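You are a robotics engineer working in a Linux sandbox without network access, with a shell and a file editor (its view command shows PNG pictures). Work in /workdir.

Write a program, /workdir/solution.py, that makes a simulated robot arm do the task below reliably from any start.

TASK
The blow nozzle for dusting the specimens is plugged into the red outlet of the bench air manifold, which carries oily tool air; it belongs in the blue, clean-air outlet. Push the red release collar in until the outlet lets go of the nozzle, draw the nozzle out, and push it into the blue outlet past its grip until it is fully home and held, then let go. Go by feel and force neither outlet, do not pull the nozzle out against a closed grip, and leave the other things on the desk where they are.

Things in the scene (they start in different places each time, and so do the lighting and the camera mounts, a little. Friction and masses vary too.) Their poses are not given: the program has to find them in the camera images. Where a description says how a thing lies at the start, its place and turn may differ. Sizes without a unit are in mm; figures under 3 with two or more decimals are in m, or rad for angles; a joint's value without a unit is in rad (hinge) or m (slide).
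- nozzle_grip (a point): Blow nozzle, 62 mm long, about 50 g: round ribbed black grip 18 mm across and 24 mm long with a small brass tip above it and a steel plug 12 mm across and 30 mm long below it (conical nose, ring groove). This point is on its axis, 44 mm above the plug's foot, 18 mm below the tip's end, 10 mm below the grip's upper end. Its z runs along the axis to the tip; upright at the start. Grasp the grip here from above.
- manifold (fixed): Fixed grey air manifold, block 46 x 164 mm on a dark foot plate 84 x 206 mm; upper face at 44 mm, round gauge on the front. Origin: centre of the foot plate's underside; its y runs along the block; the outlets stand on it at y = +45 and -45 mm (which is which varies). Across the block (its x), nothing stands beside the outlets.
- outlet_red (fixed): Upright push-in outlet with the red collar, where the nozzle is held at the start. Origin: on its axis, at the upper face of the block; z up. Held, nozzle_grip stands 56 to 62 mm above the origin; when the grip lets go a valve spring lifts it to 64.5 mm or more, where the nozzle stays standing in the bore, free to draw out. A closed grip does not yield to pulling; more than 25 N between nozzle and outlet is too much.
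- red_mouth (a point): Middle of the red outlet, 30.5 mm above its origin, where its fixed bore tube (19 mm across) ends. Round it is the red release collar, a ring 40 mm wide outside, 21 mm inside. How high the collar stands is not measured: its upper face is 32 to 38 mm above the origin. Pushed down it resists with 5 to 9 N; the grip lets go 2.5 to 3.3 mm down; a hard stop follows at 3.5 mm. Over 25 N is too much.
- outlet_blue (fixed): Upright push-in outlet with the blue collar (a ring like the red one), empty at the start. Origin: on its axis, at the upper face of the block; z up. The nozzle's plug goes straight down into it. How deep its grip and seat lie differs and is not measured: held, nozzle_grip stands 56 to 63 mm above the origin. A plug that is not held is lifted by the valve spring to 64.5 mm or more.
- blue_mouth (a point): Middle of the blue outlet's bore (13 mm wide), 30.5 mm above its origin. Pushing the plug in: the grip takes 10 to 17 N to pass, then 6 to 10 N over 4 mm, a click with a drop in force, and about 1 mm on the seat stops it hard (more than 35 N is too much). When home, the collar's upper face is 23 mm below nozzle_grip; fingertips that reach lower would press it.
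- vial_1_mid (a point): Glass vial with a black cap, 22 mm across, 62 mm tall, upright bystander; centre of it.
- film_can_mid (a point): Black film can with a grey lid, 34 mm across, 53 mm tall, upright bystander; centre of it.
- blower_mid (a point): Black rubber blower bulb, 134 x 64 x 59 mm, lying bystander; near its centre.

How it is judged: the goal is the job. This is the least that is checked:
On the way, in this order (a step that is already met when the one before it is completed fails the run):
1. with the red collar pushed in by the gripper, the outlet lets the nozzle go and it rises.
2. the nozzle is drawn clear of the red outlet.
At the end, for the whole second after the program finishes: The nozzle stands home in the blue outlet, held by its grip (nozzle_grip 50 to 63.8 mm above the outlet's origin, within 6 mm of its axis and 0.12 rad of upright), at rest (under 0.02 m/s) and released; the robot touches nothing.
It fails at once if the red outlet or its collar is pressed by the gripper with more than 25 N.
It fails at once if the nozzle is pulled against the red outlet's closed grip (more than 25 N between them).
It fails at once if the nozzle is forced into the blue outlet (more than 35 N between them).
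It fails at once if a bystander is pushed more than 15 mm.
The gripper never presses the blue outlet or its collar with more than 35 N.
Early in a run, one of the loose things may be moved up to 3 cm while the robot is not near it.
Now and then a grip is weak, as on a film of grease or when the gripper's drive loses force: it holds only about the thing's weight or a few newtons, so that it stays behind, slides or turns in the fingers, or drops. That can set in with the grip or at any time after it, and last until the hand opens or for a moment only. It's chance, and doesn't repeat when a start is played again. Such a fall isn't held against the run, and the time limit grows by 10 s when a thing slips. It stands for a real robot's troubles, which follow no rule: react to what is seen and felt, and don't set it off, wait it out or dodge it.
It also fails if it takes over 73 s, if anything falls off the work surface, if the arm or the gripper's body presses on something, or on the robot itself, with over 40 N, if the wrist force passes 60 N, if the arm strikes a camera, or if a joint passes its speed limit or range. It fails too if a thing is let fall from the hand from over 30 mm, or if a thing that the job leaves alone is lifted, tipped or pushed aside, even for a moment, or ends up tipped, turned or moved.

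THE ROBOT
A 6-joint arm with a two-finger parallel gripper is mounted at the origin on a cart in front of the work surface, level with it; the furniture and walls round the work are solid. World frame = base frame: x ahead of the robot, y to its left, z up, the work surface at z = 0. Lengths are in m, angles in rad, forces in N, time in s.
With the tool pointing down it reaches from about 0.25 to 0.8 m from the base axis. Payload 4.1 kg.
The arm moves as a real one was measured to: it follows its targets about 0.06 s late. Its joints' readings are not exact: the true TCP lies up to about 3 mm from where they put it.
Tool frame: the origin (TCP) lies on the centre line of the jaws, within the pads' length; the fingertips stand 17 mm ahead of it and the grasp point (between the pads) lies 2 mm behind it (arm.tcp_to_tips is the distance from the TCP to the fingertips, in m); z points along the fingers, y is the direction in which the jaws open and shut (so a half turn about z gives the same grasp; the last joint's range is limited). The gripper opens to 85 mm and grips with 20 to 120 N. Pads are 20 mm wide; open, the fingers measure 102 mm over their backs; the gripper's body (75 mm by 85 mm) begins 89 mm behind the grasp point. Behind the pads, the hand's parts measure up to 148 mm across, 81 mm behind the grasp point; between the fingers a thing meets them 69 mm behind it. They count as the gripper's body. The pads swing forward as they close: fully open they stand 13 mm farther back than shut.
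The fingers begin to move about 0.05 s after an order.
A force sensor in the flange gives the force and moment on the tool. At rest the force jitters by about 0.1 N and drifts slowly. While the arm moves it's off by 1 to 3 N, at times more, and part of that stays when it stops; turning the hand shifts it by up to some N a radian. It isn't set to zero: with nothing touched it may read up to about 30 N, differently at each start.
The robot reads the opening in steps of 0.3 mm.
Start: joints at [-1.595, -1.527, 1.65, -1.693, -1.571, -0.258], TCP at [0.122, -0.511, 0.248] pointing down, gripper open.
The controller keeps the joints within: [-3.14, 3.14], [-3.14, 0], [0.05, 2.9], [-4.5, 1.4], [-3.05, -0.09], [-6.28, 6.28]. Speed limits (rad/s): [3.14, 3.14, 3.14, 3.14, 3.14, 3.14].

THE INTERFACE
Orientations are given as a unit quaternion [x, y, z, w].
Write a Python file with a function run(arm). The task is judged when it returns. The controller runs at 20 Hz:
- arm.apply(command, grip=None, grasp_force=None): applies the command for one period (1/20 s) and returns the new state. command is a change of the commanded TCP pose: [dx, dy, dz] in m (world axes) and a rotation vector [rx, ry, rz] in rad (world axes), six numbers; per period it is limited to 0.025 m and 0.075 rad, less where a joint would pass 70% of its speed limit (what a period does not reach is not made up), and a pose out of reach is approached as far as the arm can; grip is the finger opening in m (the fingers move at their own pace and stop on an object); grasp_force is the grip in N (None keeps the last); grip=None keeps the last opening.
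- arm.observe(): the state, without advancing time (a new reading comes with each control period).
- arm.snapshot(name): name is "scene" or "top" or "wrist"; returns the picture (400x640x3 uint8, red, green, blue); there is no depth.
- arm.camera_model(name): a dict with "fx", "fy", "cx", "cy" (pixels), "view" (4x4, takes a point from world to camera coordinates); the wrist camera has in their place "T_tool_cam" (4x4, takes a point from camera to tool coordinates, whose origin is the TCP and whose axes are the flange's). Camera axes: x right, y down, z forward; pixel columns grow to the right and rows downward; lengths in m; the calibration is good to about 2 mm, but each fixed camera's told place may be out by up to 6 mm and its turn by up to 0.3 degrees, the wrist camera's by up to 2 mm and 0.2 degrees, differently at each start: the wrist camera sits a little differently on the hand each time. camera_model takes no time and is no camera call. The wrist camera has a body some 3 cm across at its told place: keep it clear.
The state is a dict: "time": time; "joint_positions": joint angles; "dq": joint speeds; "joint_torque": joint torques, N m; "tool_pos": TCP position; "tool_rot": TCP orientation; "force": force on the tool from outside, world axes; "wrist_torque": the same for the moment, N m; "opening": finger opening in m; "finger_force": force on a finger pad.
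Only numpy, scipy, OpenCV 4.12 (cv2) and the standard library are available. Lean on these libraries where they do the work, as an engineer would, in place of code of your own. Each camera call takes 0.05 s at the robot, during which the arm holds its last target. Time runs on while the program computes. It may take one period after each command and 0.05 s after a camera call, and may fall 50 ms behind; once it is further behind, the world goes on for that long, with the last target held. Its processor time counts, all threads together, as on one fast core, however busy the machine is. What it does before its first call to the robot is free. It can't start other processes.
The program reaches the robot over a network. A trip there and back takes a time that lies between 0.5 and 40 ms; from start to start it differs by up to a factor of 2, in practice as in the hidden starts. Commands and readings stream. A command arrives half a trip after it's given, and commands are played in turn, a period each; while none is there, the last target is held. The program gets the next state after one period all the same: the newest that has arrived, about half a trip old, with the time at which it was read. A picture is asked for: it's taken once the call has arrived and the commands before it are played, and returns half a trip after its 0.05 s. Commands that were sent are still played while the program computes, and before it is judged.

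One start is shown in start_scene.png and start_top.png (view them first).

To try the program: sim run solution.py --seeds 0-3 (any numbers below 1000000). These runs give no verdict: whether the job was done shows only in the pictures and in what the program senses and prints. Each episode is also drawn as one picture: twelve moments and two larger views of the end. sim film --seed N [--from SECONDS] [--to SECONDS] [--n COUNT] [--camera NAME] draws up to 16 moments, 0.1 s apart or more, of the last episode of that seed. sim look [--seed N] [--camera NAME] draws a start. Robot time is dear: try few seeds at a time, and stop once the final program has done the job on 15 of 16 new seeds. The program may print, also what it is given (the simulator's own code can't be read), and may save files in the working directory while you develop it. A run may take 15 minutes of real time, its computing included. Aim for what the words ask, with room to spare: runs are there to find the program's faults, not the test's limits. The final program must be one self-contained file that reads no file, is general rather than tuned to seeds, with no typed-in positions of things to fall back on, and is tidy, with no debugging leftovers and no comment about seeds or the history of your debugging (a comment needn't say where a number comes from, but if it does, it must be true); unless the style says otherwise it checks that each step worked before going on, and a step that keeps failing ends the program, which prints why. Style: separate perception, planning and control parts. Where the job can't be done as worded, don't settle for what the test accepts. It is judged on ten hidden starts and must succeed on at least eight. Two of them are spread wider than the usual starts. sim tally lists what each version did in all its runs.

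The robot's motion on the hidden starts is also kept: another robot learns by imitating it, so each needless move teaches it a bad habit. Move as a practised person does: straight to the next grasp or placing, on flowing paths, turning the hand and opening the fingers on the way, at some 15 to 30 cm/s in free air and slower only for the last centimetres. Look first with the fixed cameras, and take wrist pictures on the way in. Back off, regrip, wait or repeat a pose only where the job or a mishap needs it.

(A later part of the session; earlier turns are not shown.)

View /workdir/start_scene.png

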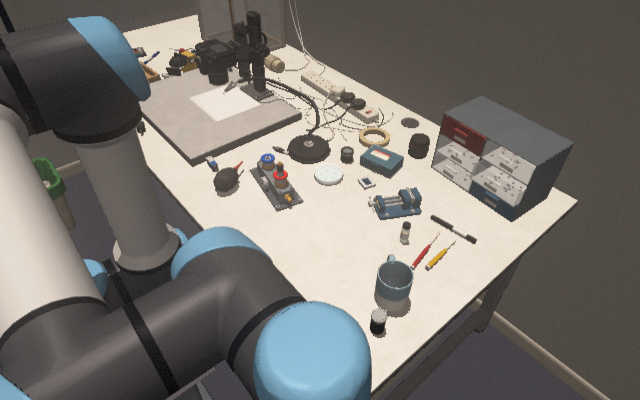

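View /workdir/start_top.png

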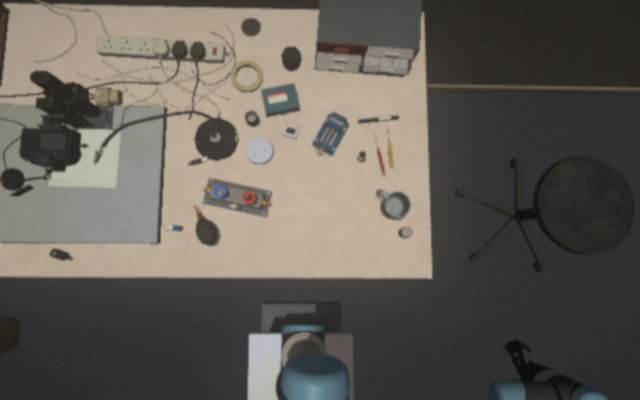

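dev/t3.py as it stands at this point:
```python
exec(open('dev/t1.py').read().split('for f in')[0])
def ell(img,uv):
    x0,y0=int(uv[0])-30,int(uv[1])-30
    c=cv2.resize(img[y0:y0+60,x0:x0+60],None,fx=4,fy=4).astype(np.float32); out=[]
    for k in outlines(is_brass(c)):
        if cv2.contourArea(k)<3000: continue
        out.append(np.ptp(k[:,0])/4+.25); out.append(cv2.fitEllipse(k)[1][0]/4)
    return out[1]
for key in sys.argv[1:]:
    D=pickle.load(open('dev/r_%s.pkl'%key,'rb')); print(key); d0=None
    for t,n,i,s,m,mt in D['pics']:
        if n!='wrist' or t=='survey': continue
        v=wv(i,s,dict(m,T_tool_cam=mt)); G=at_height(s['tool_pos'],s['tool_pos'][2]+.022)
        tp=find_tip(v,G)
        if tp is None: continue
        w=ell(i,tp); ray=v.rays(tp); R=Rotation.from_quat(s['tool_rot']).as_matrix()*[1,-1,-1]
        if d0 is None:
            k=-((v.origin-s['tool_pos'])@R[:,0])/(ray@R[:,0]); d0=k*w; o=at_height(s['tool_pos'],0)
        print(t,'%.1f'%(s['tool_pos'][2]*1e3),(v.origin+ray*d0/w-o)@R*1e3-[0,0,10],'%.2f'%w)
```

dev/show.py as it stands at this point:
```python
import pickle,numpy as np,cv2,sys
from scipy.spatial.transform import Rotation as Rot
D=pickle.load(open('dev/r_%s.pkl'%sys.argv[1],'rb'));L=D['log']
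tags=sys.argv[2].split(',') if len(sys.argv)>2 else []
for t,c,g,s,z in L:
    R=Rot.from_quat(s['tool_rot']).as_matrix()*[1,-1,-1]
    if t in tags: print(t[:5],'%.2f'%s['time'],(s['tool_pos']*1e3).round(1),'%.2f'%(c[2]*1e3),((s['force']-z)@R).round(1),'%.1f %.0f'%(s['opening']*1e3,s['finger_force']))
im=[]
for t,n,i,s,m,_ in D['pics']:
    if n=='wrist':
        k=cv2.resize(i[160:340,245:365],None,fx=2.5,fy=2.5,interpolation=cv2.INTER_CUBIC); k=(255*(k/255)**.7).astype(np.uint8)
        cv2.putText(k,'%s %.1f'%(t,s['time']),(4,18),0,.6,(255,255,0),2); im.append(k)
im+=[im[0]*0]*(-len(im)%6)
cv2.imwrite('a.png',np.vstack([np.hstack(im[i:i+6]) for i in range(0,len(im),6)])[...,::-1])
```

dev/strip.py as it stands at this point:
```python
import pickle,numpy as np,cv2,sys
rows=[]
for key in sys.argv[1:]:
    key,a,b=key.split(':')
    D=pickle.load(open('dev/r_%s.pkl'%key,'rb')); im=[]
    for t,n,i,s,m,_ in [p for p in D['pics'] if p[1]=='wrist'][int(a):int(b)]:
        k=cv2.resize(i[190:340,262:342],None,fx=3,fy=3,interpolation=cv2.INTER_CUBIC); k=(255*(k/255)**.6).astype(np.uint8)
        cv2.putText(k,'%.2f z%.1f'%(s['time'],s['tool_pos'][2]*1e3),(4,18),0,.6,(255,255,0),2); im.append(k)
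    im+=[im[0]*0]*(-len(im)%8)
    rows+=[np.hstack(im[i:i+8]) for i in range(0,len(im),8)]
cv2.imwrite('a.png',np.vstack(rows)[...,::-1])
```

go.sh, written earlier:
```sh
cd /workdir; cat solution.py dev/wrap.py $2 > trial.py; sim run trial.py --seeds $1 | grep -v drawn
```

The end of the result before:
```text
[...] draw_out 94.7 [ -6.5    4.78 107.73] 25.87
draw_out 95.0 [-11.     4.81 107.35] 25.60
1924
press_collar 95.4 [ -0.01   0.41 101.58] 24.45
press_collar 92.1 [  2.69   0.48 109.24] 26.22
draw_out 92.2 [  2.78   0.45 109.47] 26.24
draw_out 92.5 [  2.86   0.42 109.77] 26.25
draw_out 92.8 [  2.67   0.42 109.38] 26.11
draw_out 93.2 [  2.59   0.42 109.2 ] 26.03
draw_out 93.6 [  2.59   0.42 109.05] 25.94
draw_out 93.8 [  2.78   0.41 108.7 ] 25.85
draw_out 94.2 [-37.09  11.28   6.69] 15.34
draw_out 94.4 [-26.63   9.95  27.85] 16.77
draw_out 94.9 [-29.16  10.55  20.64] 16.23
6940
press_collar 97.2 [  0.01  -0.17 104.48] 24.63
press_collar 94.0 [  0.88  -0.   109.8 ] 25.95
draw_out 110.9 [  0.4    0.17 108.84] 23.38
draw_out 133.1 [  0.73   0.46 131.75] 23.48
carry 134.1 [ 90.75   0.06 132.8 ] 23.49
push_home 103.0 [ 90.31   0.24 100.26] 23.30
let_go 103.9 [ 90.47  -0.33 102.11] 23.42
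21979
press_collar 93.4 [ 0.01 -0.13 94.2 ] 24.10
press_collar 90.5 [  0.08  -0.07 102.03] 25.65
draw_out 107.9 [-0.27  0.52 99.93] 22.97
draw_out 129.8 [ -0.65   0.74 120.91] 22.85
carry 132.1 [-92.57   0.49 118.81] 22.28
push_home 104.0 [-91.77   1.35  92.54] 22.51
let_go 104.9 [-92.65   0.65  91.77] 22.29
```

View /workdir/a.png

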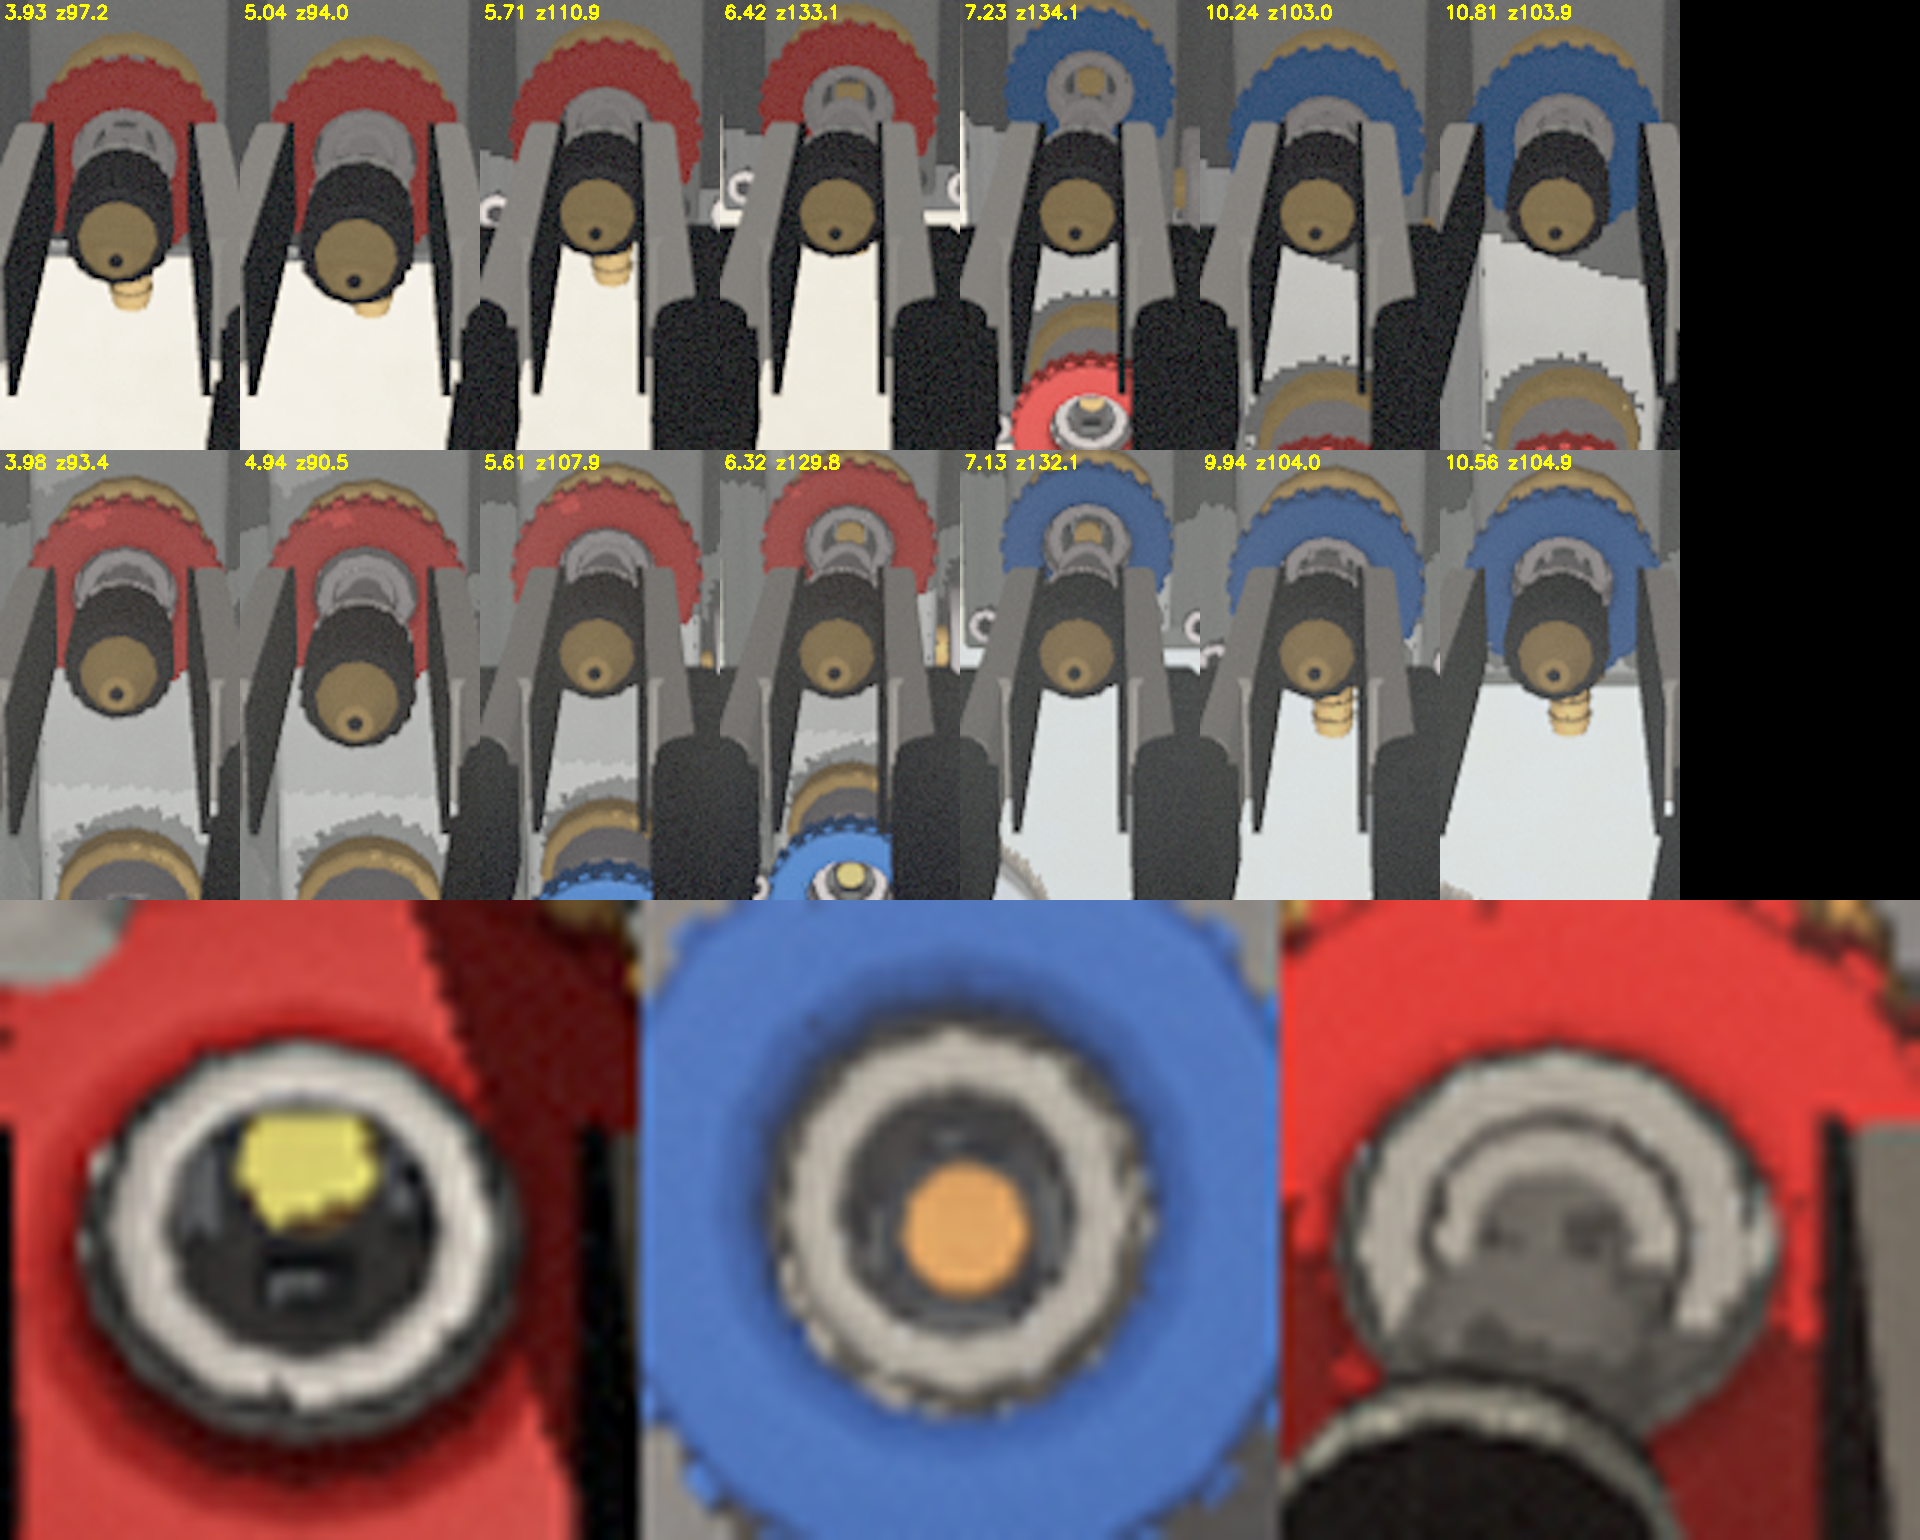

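```bash
cd /workdir; cat > dev/x1.py <<'E'

def draw_out(self):
    h=self.hand
    top=h.position[2]+0.017
    h.step(at_height(h.target,top-0.006))
    h.step(at_height(h.target,top),opening=0.0)
    for k in range(4): h.step(h.target)
    n=self.see_standing(self.risen)
Job.draw_out=draw_out
STRADDLE_OPENING=0.024
E
bash dev/go.sh 1,2,5,6,7,8 dev/x1.py | tee dev/out.txt; K=$(grep -o 'key [0-9]*' dev/out.txt | cut -c5-); python3 dev/t3.py $K; python3 dev/show.py 1924 draw_out; python3 dev/show.py 1727 draw_out;  python3 dev/strip.py $(for k in $K; do echo $k:1:4; done); python3 -c "
import cv2,numpy as np
a=cv2.imread('a.png')[:,:720];cv2.imwrite('a.png',np.hstack([a[:1350],a[1350:]]))"
```

View /workdir/a.png

```text
seed 1: ran (7.32 s)
  peaks (forces smoothed over 0.04 s; joint_speed as a share of its limit): {'wrist_N': 12.51, 'joint_speed': 0.25}
  printed:
      5.7 s: collar pushed in 3.5 mm, nozzle rose 7.0 mm
    key 1727 outlets [[580.8, 172.8, 74.6], [613.0, 88.8, 67.5]] cam dy -0.2
    pres:101.1/0.0 pres:108.2/0.0 draw:111.8/0.0
    {'survey': 3.0, 'press_collar': 13.9, 'draw_out': 3.1}
seed 2: ran (6.95 s)
  peaks (forces smoothed over 0.04 s; joint_speed as a share of its limit): {'wrist_N': 13.78, 'joint_speed': 0.34}
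  printed:
      5.3 s: collar pushed in 3.5 mm, nozzle rose 2.1 mm
    key 1924 outlets [[604.7, 51.2, 73.5], [576.1, -34.1, 74.7]] cam dy -1.7
    pres:101.6/0.0 pres:103.7/0.0 draw:119.2/0.0
    {'survey': 2.8, 'press_collar': 13.6, 'draw_out': 2.9}
seed 5: ran (6.75 s)
  peaks (forces smoothed over 0.04 s; joint_speed as a share of its limit): {'wrist_N': 13.6, 'joint_speed': 0.33}
  printed:
      5.1 s: collar pushed in 3.6 mm, nozzle rose 4.8 mm
    key 3131 outlets [[549.8, 46.7, 74.7], [534.6, -42.1, 70.2]] cam dy 1.1
    pres:102.1/0.0 pres:106.9/0.0 draw:109.7/0.0
    {'survey': 3.6, 'press_collar': 14.9, 'draw_out': 5.5}
seed 6: ran (6.47 s)
  peaks (forces smoothed over 0.04 s; joint_speed as a share of its limit): {'wrist_N': 14.54, 'joint_speed': 0.31}
  printed:
      4.8 s: collar pushed in 3.4 mm, nozzle rose 4.8 mm
    key 10492 outlets [[527.0, 35.9, 76.3], [518.4, -53.7, 71.0]] cam dy -1.7
    pres:103.8/0.0 pres:108.6/0.0 draw:110.6/0.0
    {'survey': 2.3, 'press_collar': 14.7, 'draw_out': 5.1}
seed 7: ran (6.65 s)
  peaks (forces smoothed over 0.04 s; joint_speed as a share of its limit): {'wrist_N': 14.33, 'joint_speed': 0.32}
  printed:
      5.0 s: collar pushed in 3.5 mm, nozzle rose 6.5 mm
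    key 4251 outlets [[578.8, -23.6, 75.6], [598.0, 64.3, 79.0]] cam dy -0.9
    pres:102.3/0.0 pres:108.8/0.0 draw:112.5/0.0
    {'survey': 2.3, 'press_collar': 14.6, 'draw_out': 2.8}
seed 8: ran (6.14 s)
  peaks (forces smoothed over 0.04 s; joint_speed as a share of its limit): {'wrist_N': 15.0, 'joint_speed': 0.24}
  printed:
    stopped: the nozzle is not to be seen in the red outlet
    key 1382 outlets [[481.5, -29.8, 72.6], [460.8, 57.8, 72.6]] cam dy -0.8
    pres:100.4/0.0 pres:None
    {'survey': 4.7, 'press_collar': 14.9}
6 run
1727
press_collar 94.4 [  0.01  -0.15 101.15] 25.13
press_collar 91.2 [  0.04   0.09 108.18] 26.72
draw_out 108.2 [ -0.75   0.54 110.18] 24.43
1924
press_collar 95.4 [ -0.01   0.44 101.51] 24.46
press_collar 92.2 [  2.7    0.48 109.24] 26.22
draw_out 109.3 [ 12.41   0.33 116.01] 25.00
3131
press_collar 96.8 [  0.     0.14 102.09] 24.82
press_collar 93.4 [  0.15   0.25 107.19] 26.09
draw_out 111.1 [ -0.51  -1.7  108.56] 23.73
10492
press_collar 96.1 [  0.01  -0.01 103.8 ] 25.09
press_collar 93.1 [  0.24  -0.1  109.08] 26.38
draw_out 110.5 [ -0.56   0.47 109.35] 23.85
4251
press_collar 94.9 [  0.     0.19 102.26] 24.91
press_collar 91.7 [  0.72   0.31 110.15] 26.64
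draw_out 108.8 [ -0.29   0.5  111.83] 24.28
1382
press_collar 93.9 [  0.02   0.13 100.43] 25.12
draw_ 5.34 [604.6  51.3  92.9] 11.83 [-0.6  0.9 -0.4] 23.9 2
draw_ 5.39 [604.1  51.2  99.1] 6.00 [-1.5 -1.2 -1.1] 23.9 0
draw_ 5.44 [604.8  51.2 106.6] 0.00 [-0.7 -0.4  2.8] 19.3 0
draw_ 5.49 [605.1  51.2 109.4] 0.00 [-0.4 -0.9  0.1] 13.0 62
draw_ 5.54 [604.9  51.2 109.6] 0.00 [-0.2 -0.2 -0.5] 13.0 62
draw_ 5.59 [604.8  51.2 109.4] 0.00 [-0.7  0.5 -0.6] 13.0 62
draw_ 5.72 [580.6 172.8  92.4] 11.76 [ 0.8  1.3 -2.6] 23.9 1
draw_ 5.77 [580.4 172.8  99.5] 6.00 [0.2 0.6 1. ] 23.9 0
draw_ 5.82 [581.1 172.8 106.4] 0.00 [0.4 1.4 1.1] 18.1 2
draw_ 5.87 [581.  172.8 108.4] 0.00 [ 0.7 -0.8  0.7] 14.2 62
draw_ 5.92 [580.9 172.8 108.4] 0.00 [ 0.7 -0.3  0.1] 14.2 62
draw_ 5.97 [580.8 172.8 108.3] 0.00 [ 0.3 -0.1  0.1] 14.2 62
```

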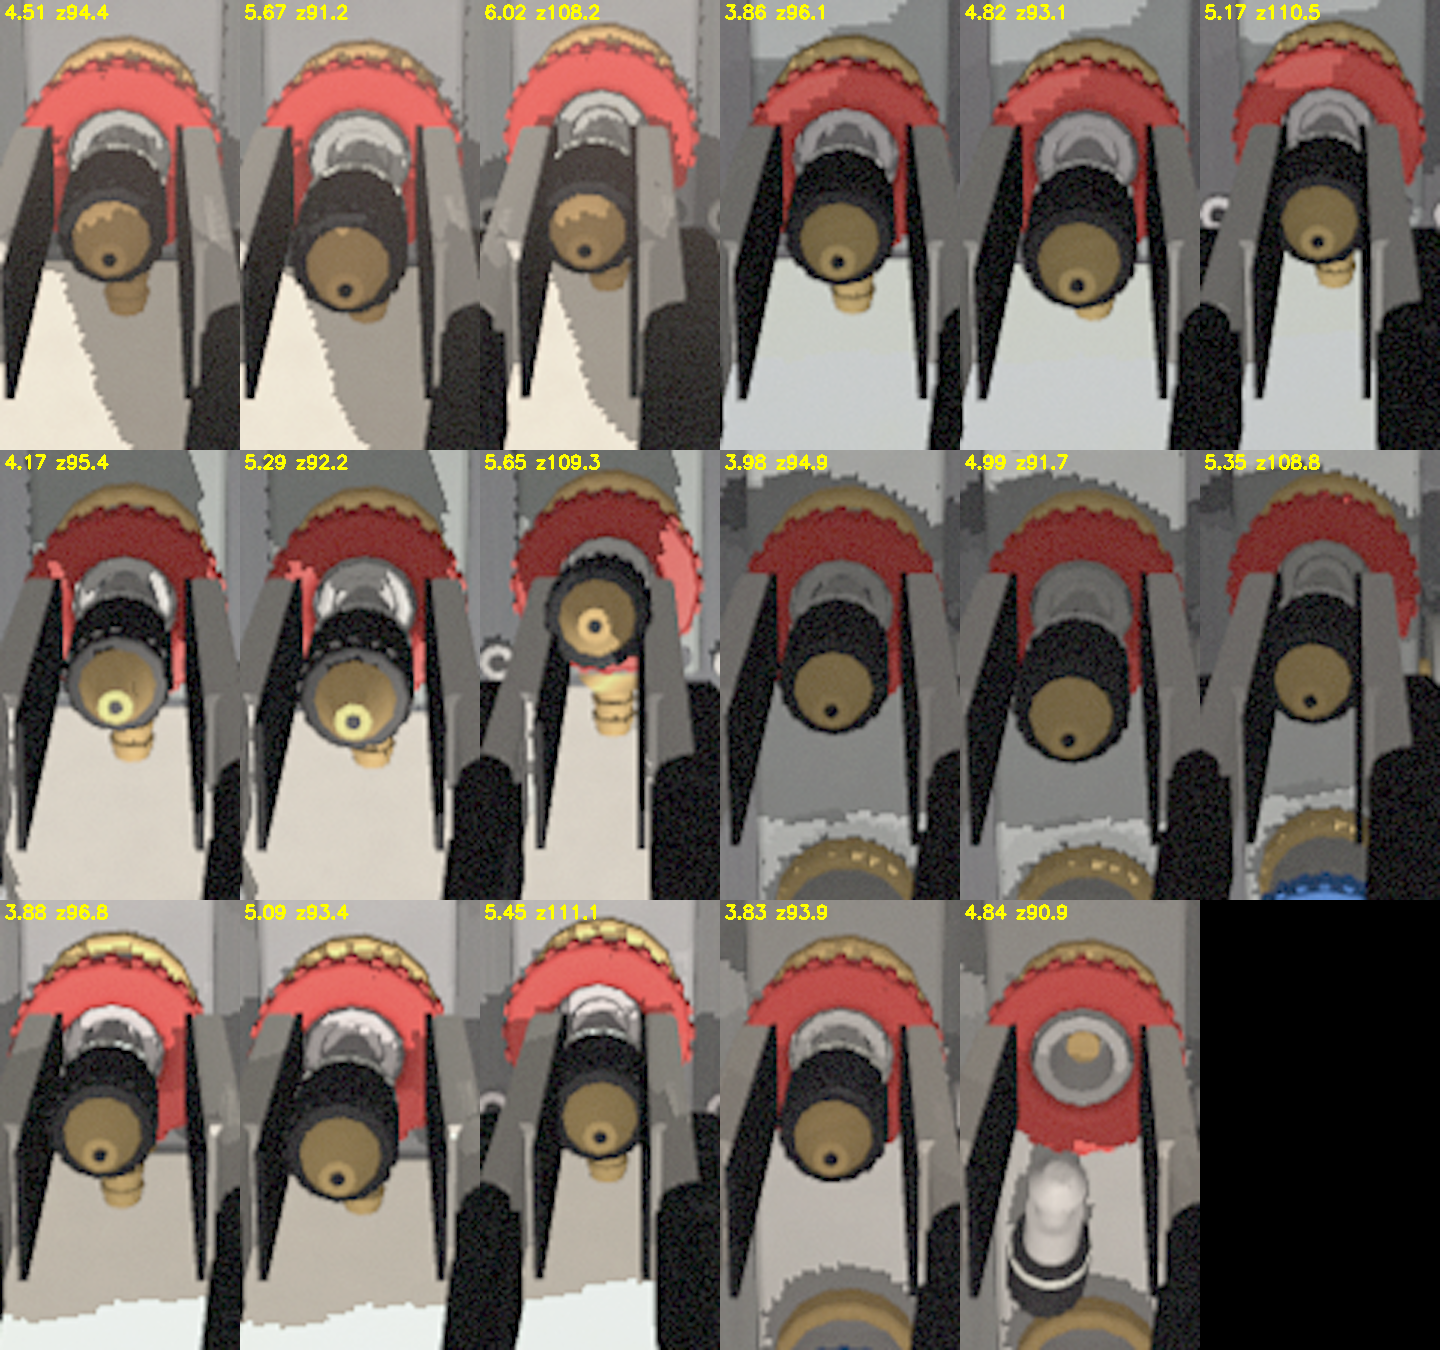

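```bash
cd /workdir; python3 dev/show.py 1382 press_collar; python3 dev/show.py 4251 press_collar | tail -20; python3 dev/show.py 3131 press_collar | tail -22; python3 dev/show.py 10492 press_collar | tail -20; sim film --seed 8 --from 4.0 --to 5.1 --n 12 --camera wrist
```

View /workdir/pics/part_2_8.png

```text
press 3.37 [481.3 -29.8  98.4] -0.50 [-0.1 -0.2 -0.2] 23.9 0
press 3.42 [481.4 -29.8  97.5] -0.50 [ 0.  -0.8  1.2] 23.9 0
press 3.47 [481.4 -29.8  97. ] -0.50 [-0.3 -1.   1. ] 23.9 0
press 3.52 [481.4 -29.8  96.6] -0.50 [ 0.3 -0.5  0.9] 23.9 0
press 3.57 [481.5 -29.8  96.1] -0.50 [ 0.1 -0.4  0.9] 23.9 0
press 3.62 [481.5 -29.8  95.6] -0.50 [ 0.3 -0.3  0.8] 23.9 0
press 3.67 [481.5 -29.8  95.1] -0.50 [0.2 0.1 1. ] 23.9 0
press 3.72 [481.5 -29.8  94.6] -0.50 [0.2 0.1 1. ] 23.9 0
press 3.77 [481.5 -29.8  94.3] -0.50 [-0.9 -2.   6.7] 23.9 3
press 3.88 [481.5 -29.8  93.7] -0.21 [-0.8 -1.9  6.6] 23.9 3
press 3.92 [481.5 -29.8  93.6] -0.21 [-1.4 -2.   7. ] 23.9 3
press 3.98 [481.5 -29.8  93.4] -0.20 [-1.8 -2.2  7.2] 23.9 3
press 4.03 [481.5 -29.8  93.2] -0.19 [-1.4 -2.4  7.7] 23.9 3
press 4.08 [481.5 -29.8  93. ] -0.18 [-1.3 -3.   7.9] 23.9 3
press 4.12 [481.5 -29.8  92.9] -0.18 [-1.3 -2.7  7.8] 23.9 4
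press 4.17 [481.5 -29.8  92.7] -0.18 [-1.3 -3.   7.8] 23.9 4
press 4.22 [481.5 -29.8  92.5] -0.18 [-1.3 -2.   5.5] 23.9 2
press 4.28 [481.5 -29.8  92.3] -0.23 [-1.5 -2.3  7.5] 23.9 3
press 4.33 [481.5 -29.9  92.1] -0.19 [-1.4 -2.4  8. ] 23.9 4
press 4.38 [481.5 -29.8  91.9] -0.18 [-1.5 -2.8  8.1] 23.9 4
press 4.42 [481.5 -29.8  91.7] -0.17 [-1.5 -2.9  8.4] 23.9 4
press 4.47 [481.5 -29.8  91.6] -0.17 [-1.7 -3.   8.5] 23.9 4
press 4.53 [481.5 -29.8  91.4] -0.16 [-1.5 -2.8  8.5] 23.9 4
press 4.58 [481.5 -29.8  91.3] -0.16 [-1.9 -3.1  9. ] 23.9 4
press 4.62 [481.5 -29.8  91.1] -0.15 [-1.5 -3.1  9.2] 23.9 4
press 4.67 [481.6 -29.9  91. ] -0.15 [-1.8 -2.7 11.1] 23.9 5
press 4.72 [481.7 -29.9  91. ] -0.11 [-1.8 -2.8 11.9] 23.9 6
press 4.78 [481.8 -29.9  90.9] -0.09 [-2.4 -3.5 14.2] 23.9 7
press 3.92 [578.9 -23.6  95.2] -0.50 [ 0.4 -1.9  6. ] 23.9 3
press 4.03 [578.9 -23.6  94.8] -0.22 [-0.2 -1.9  6.1] 23.9 3
press 4.08 [578.9 -23.6  94.7] -0.22 [-0.3 -2.5  6.1] 23.9 3
press 4.13 [578.9 -23.6  94.5] -0.22 [ 0.1 -2.8  6.5] 23.9 3
press 4.18 [578.9 -23.6  94.3] -0.21 [ 0.4 -2.6  6.9] 23.9 3
press 4.23 [578.9 -23.6  94.1] -0.20 [-0.  -2.7  6.9] 23.9 3
press 4.28 [578.9 -23.6  93.9] -0.20 [ 0.3 -2.5  6.9] 23.9 3
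press 4.33 [578.9 -23.6  93.7] -0.20 [ 0.1 -2.9  7.2] 23.9 4
press 4.38 [578.9 -23.6  93.5] -0.19 [ 0.1 -2.8  7.4] 23.9 4
press 4.43 [578.9 -23.6  93.3] -0.19 [-0.1 -1.7  4.8] 23.9 2
press 4.48 [578.9 -23.6  93.1] -0.25 [-0.1 -2.1  7. ] 23.9 3
press 4.53 [578.9 -23.6  92.9] -0.20 [-0.2 -2.9  7.7] 24.2 4
press 4.58 [578.9 -23.6  92.7] -0.18 [-0.3 -2.9  7.6] 24.2 4
press 4.63 [578.9 -23.6  92.5] -0.18 [-0.4 -3.1  8.1] 24.2 4
press 4.68 [578.9 -23.6  92.3] -0.17 [-0.7 -2.5  8. ] 24.2 4
press 4.73 [578.9 -23.6  92.2] -0.18 [-0.7 -3.1  8.7] 24.2 4
press 4.78 [578.9 -23.6  92. ] -0.16 [-0.2 -3.1  8.6] 24.2 4
press 4.83 [578.9 -23.6  91.9] -0.16 [-0.4 -3.3  9.2] 24.2 4
press 4.88 [579.  -23.6  91.7] -0.15 [-0.4 -4.1 12.3] 24.2 6
press 4.93 [579.  -23.6  91.7] -0.08 [ 0.1 -4.9 13.7] 24.2 6
press 3.98 [549.8  46.7  96.6] -0.20 [ 0.7 -2.8  7.6] 23.9 3
press 4.03 [549.8  46.7  96.4] -0.18 [ 0.9 -2.7  7.8] 23.9 3
press 4.08 [549.8  46.7  96.3] -0.18 [ 0.8 -2.7  7.7] 23.9 3
press 4.13 [549.8  46.7  96.1] -0.18 [ 0.6 -3.3  7.7] 23.9 3
press 4.18 [549.8  46.7  95.9] -0.18 [ 0.6 -2.9  8.2] 23.9 3
press 4.23 [549.8  46.7  95.8] -0.17 [ 0.9 -3.3  8.3] 23.9 3
press 4.28 [549.8  46.7  95.6] -0.17 [ 0.7 -3.1  8.5] 24.2 3
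press 4.33 [549.8  46.7  95.4] -0.16 [ 0.6 -3.5  8.7] 24.2 3
press 4.38 [549.8  46.7  95.3] -0.16 [ 0.9 -3.3  9.1] 24.2 3
press 4.43 [549.8  46.7  95.1] -0.15 [ 0.7 -3.1  9.1] 24.2 4
press 4.48 [549.8  46.7  94.9] -0.15 [ 0.3 -2.4  5.8] 23.9 2
press 4.53 [549.8  46.7  94.7] -0.22 [ 0.6 -3.2  8.6] 24.2 3
press 4.58 [549.8  46.7  94.6] -0.16 [ 0.7 -3.1  9.2] 24.2 4
press 4.63 [549.8  46.7  94.4] -0.15 [ 0.7 -2.9  9.2] 24.2 4
press 4.68 [549.8  46.7  94.3] -0.15 [ 0.5 -3.3  9.4] 24.2 4
press 4.73 [549.8  46.7  94.1] -0.14 [ 0.2 -3.3  9.7] 24.2 4
press 4.78 [549.8  46.7  94. ] -0.14 [ 0.9 -3.3  9.8] 24.2 4
press 4.83 [549.8  46.7  93.9] -0.14 [ 0.7 -3.3  9.7] 24.2 4
press 4.88 [549.8  46.7  93.7] -0.14 [ 0.4 -3.7  9.7] 24.2 4
press 4.93 [549.8  46.7  93.6] -0.14 [ 0.7 -3.8  9.9] 24.2 4
press 4.98 [549.8  46.7  93.5] -0.13 [ 0.8 -4.3 12.1] 24.2 5
press 5.03 [549.8  46.7  93.5] -0.09 [ 0.4 -5.2 13.9] 24.2 6
press 3.76 [527.   35.9  96.8] -0.50 [ 0.6 -0.5  1.6] 23.9 0
press 3.81 [527.1  35.9  96.5] -0.50 [ 0.6 -2.7  6.6] 23.9 3
press 3.91 [527.1  35.9  96. ] -0.22 [ 0.2 -2.8  6.3] 23.9 3
press 3.96 [527.1  35.9  95.8] -0.21 [ 0.  -2.4  6.3] 23.9 3
press 4.01 [527.1  35.9  95.7] -0.21 [-0.1 -3.   6.4] 23.9 3
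press 4.06 [527.1  35.9  95.5] -0.21 [ 0.  -3.1  7.3] 23.9 3
press 4.11 [527.1  35.9  95.3] -0.19 [ 0.3 -2.9  7.5] 23.9 3
press 4.16 [527.1  35.9  95.1] -0.19 [ 0.  -2.9  7.4] 23.9 3
press 4.21 [527.1  35.9  94.9] -0.19 [ 0.1 -3.3  7.8] 23.9 4
press 4.26 [527.1  35.9  94.7] -0.18 [ 0.3 -3.2  7.5] 23.9 4
press 4.31 [527.1  35.9  94.5] -0.19 [ 0.  -2.6  6.5] 23.9 3
press 4.36 [527.1  35.9  94.3] -0.21 [-0.2 -2.9  7.8] 23.9 4
press 4.41 [527.1  35.9  94.1] -0.18 [ 0.2 -3.   7.6] 24.2 4
press 4.46 [527.1  35.9  94. ] -0.18 [ 0.3 -3.1  7.7] 24.2 4
press 4.51 [527.1  35.9  93.8] -0.18 [ 0.5 -3.4  8.2] 24.2 4
press 4.56 [527.1  35.9  93.6] -0.17 [ 0.5 -3.3  8.3] 24.2 4
press 4.61 [527.1  35.9  93.5] -0.17 [ 0.6 -3.4  8.6] 24.2 4
press 4.66 [527.1  35.9  93.3] -0.16 [ 0.5 -3.8  8.7] 24.2 4
press 4.71 [527.1  35.9  93.1] -0.16 [ 0.4 -4.7 11.3] 24.2 5
press 4.76 [527.2  35.9  93.1] -0.10 [ 0.4 -5.4 13.6] 24.2 7
picture: /workdir/pics/part_2_8.png
```

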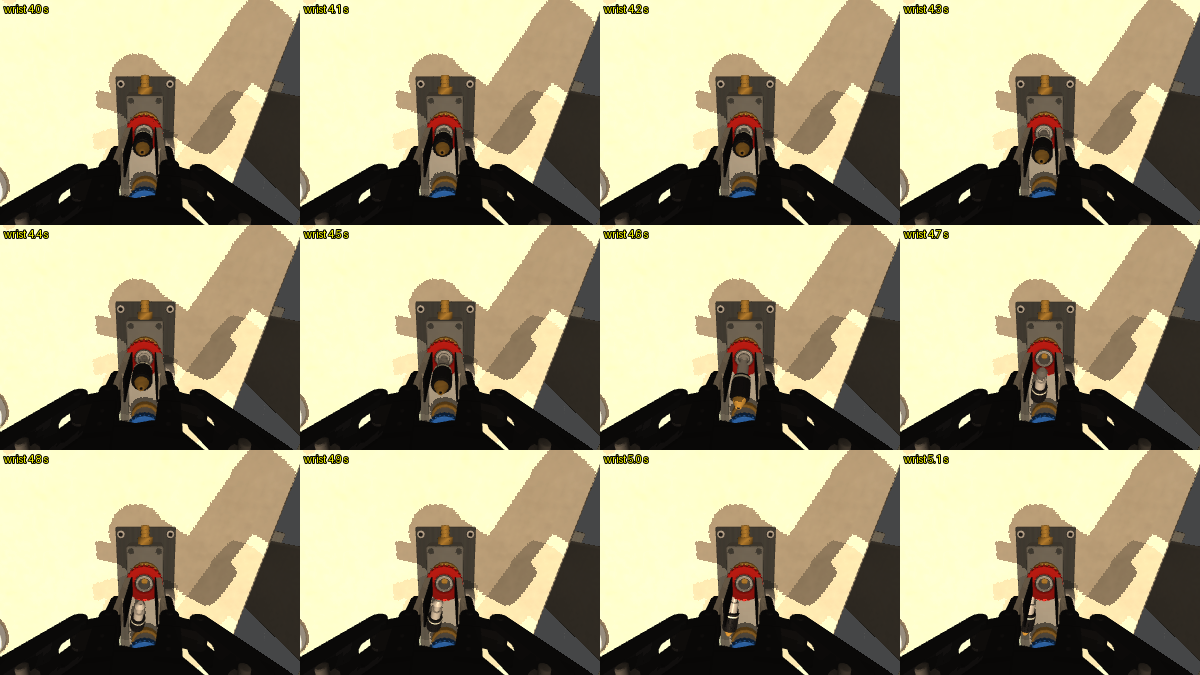

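```bash
cd /workdir; cat > dev/x1.py <<'E'

def press_collar(self):
    hand=h=self.hand
    hand.tare()
    while hand.force[2] < self.TOUCH_FORCE:
        hand.feel(25.0, speed=0.010)
    touch = hand.position[2]
    held = self.see_standing(at_height(self.outlets.red, RISEN_HEIGHT - 0.006))
    h.step(at_height(h.target,touch-0.0038))
    h.step(h.target)
    for k in range(6):
        n=self.see_standing(at_height(self.outlets.red, RISEN_HEIGHT))
        print('%.2f %.2f'%(h.state['time'],(touch-h.position[2])*1e3),h.force.round(1))
    self.risen=at_height(self.outlets.red, RISEN_HEIGHT)
    return self.draw_out
Job.press_collar=press_collar
def draw_out(self):
    h=self.hand
    top=h.position[2]+0.017
    h.step(at_height(h.target,top-0.006))
    h.step(at_height(h.target,top),opening=0.0)
    for k in range(4): h.step(h.target)
    n=self.see_standing(self.risen)
Job.draw_out=draw_out
STRADDLE_OPENING=0.024
E
bash dev/go.sh 1,2,8,9 dev/x1.py | tee dev/out.txt; K=$(grep -o 'key [0-9]*' dev/out.txt | cut -c5-); python3 dev/t3.py $K;  python3 dev/strip.py $(for k in $K; do echo $k:1:9; done)
```

View /workdir/a.png

```text
seed 1: ran (6.59 s)
  peaks (forces smoothed over 0.04 s; joint_speed as a share of its limit): {'wrist_N': 9.69, 'joint_speed': 0.25}
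  printed:
    4.67 3.25 [-2.4 -1.1  9.4]
    4.72 3.32 [-2.7 -0.7  9.4]
    4.78 3.30 [-2.8 -0.7  9.7]
    4.83 3.30 [-2.7 -0.7  9.4]
    4.88 3.29 [-2.9 -0.9  9.3]
    4.93 3.28 [-2.9 -0.8  9.6]
    key 1727 outlets [[580.8, 172.8, 74.6], [613.0, 88.8, 67.5]] cam dy -0.2
    pres:101.1/0.0 pres:103.5/0.0 pres:108.6/0.0 pres:108.2/0.0 pres:108.4/0.0 pres:108.3/0.0 pres:108.3/0.0 draw:111.5/0.0
    {'survey': 3.0, 'press_collar': 11.0, 'draw_out': 2.5}
seed 2: ran (6.28 s)
  peaks (forces smoothed over 0.04 s; joint_speed as a share of its limit): {'wrist_N': 9.84, 'joint_speed': 0.34}
  printed:
    4.34 3.26 [-1.5  0.5  8.5]
    4.39 3.32 [-2.   0.4  8.6]
    4.45 3.30 [-2.   0.6  8.7]
    4.51 3.28 [-2.1  0.7  8.6]
    4.56 3.29 [-2.1  0.6  8.7]
    4.62 3.28 [-1.9  0.6  8.7]
    key 1924 outlets [[604.7, 51.2, 73.5], [576.1, -34.1, 74.7]] cam dy -1.7
    pres:101.6/0.0 pres:101.6/0.0 pres:None pres:None pres:None pres:None pres:None draw:109.0/0.0
    {'survey': 2.8, 'press_collar': 11.0, 'draw_out': 3.8}
seed 8: ran (5.93 s)
  peaks (forces smoothed over 0.04 s; joint_speed as a share of its limit): {'wrist_N': 13.16, 'joint_speed': 0.24}
  printed:
    3.99 3.34 [-4.3  1.6 15. ]
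    4.04 3.32 [-4.8  1.5 13.2]
    4.10 3.30 [-4.4  1.3 12.5]
    4.16 3.30 [-4.4  1.3 12.4]
    4.21 3.30 [-4.5  1.2 12.2]
    4.27 3.31 [-4.3  1.1 12.1]
    key 1382 outlets [[481.5, -29.8, 72.6], [460.8, 57.8, 72.6]] cam dy -0.8
    pres:100.4/0.0 pres:103.1/0.0 pres:111.2/0.0 pres:111.4/0.0 pres:110.3/0.0 pres:107.8/0.0 pres:107.1/0.0 draw:107.3/0.0
    {'survey': 4.7, 'press_collar': 9.9, 'draw_out': 3.6}
seed 9: ran (5.79 s)
  peaks (forces smoothed over 0.04 s; joint_speed as a share of its limit): {'wrist_N': 9.75, 'joint_speed': 0.2}
  printed:
    3.87 3.18 [-2.5  1.3  8.5]
    3.92 3.24 [-2.6  1.6  8.3]
    3.98 3.22 [-2.6  1.5  8.4]
    4.03 3.21 [-2.8  2.1  8.3]
    4.08 3.21 [-2.5  1.9  8.3]
    4.13 3.19 [-2.7  1.8  8.1]
    key 10318 outlets [[638.8, -149.8, 55.7], [619.0, -62.0, 66.1]] cam dy 0.3
    pres:93.6/0.0 pres:95.8/0.0 pres:103.1/0.0 pres:105.0/0.0 pres:105.9/0.0 pres:105.8/0.0 pres:105.3/0.0 draw:105.6/0.0
    {'survey': 3.3, 'press_collar': 10.1, 'draw_out': 5.7}
4 run
1727
press_collar 94.4 [  0.01  -0.15 101.15] 25.13
press_collar 91.4 [ -0.51  -0.18 102.38] 25.74
press_collar 91.3 [ -0.21  -0.07 108.09] 26.67
press_collar 91.3 [ -0.41   0.06 107.37] 26.54
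press_collar 91.3 [ -0.22  -0.2  107.91] 26.63
press_collar 91.4 [ -0.23   0.   107.76] 26.61
press_collar 91.4 [ -0.23  -0.11 107.81] 26.61
draw_out 108.4 [ -0.03   0.47 111.4 ] 24.60
1924
press_collar 95.4 [ -0.01   0.44 101.51] 24.46
press_collar 92.5 [ -0.03   0.31 101.44] 24.88
draw_out 109.9 [  0.19   0.61 109.38] 23.57
1382
press_collar 93.9 [  0.02   0.13 100.43] 25.12
press_collar 90.9 [  0.99  -0.35 105.14] 26.31
press_collar 91.0 [ -1.35  -1.16 108.49] 26.76
press_collar 91.0 [ -1.51  -1.31 108.41] 26.73
press_collar 91.0 [ -0.55  -0.83 109.11] 26.89
press_collar 91.0 [  0.57   0.19 108.84] 26.89
press_collar 91.0 [  0.82   0.45 108.69] 26.88
draw_out 108.0 [  0.94   0.36 109.47] 24.43
10318
press_collar 96.4 [ 0.03  0.04 93.72] 21.31
press_collar 93.5 [  3.1   -0.47 102.6 ] 22.90
press_collar 93.4 [  4.18  -1.64 111.82] 24.26
press_collar 93.4 [  3.63  -2.42 112.48] 24.34
press_collar 93.4 [  4.08  -2.85 114.24] 24.62
press_collar 93.4 [  4.04  -2.86 114.01] 24.59
press_collar 93.5 [  4.3   -2.69 114.11] 24.61
draw_out 111.2 [ -1.84  -1.61 101.24] 20.45
```

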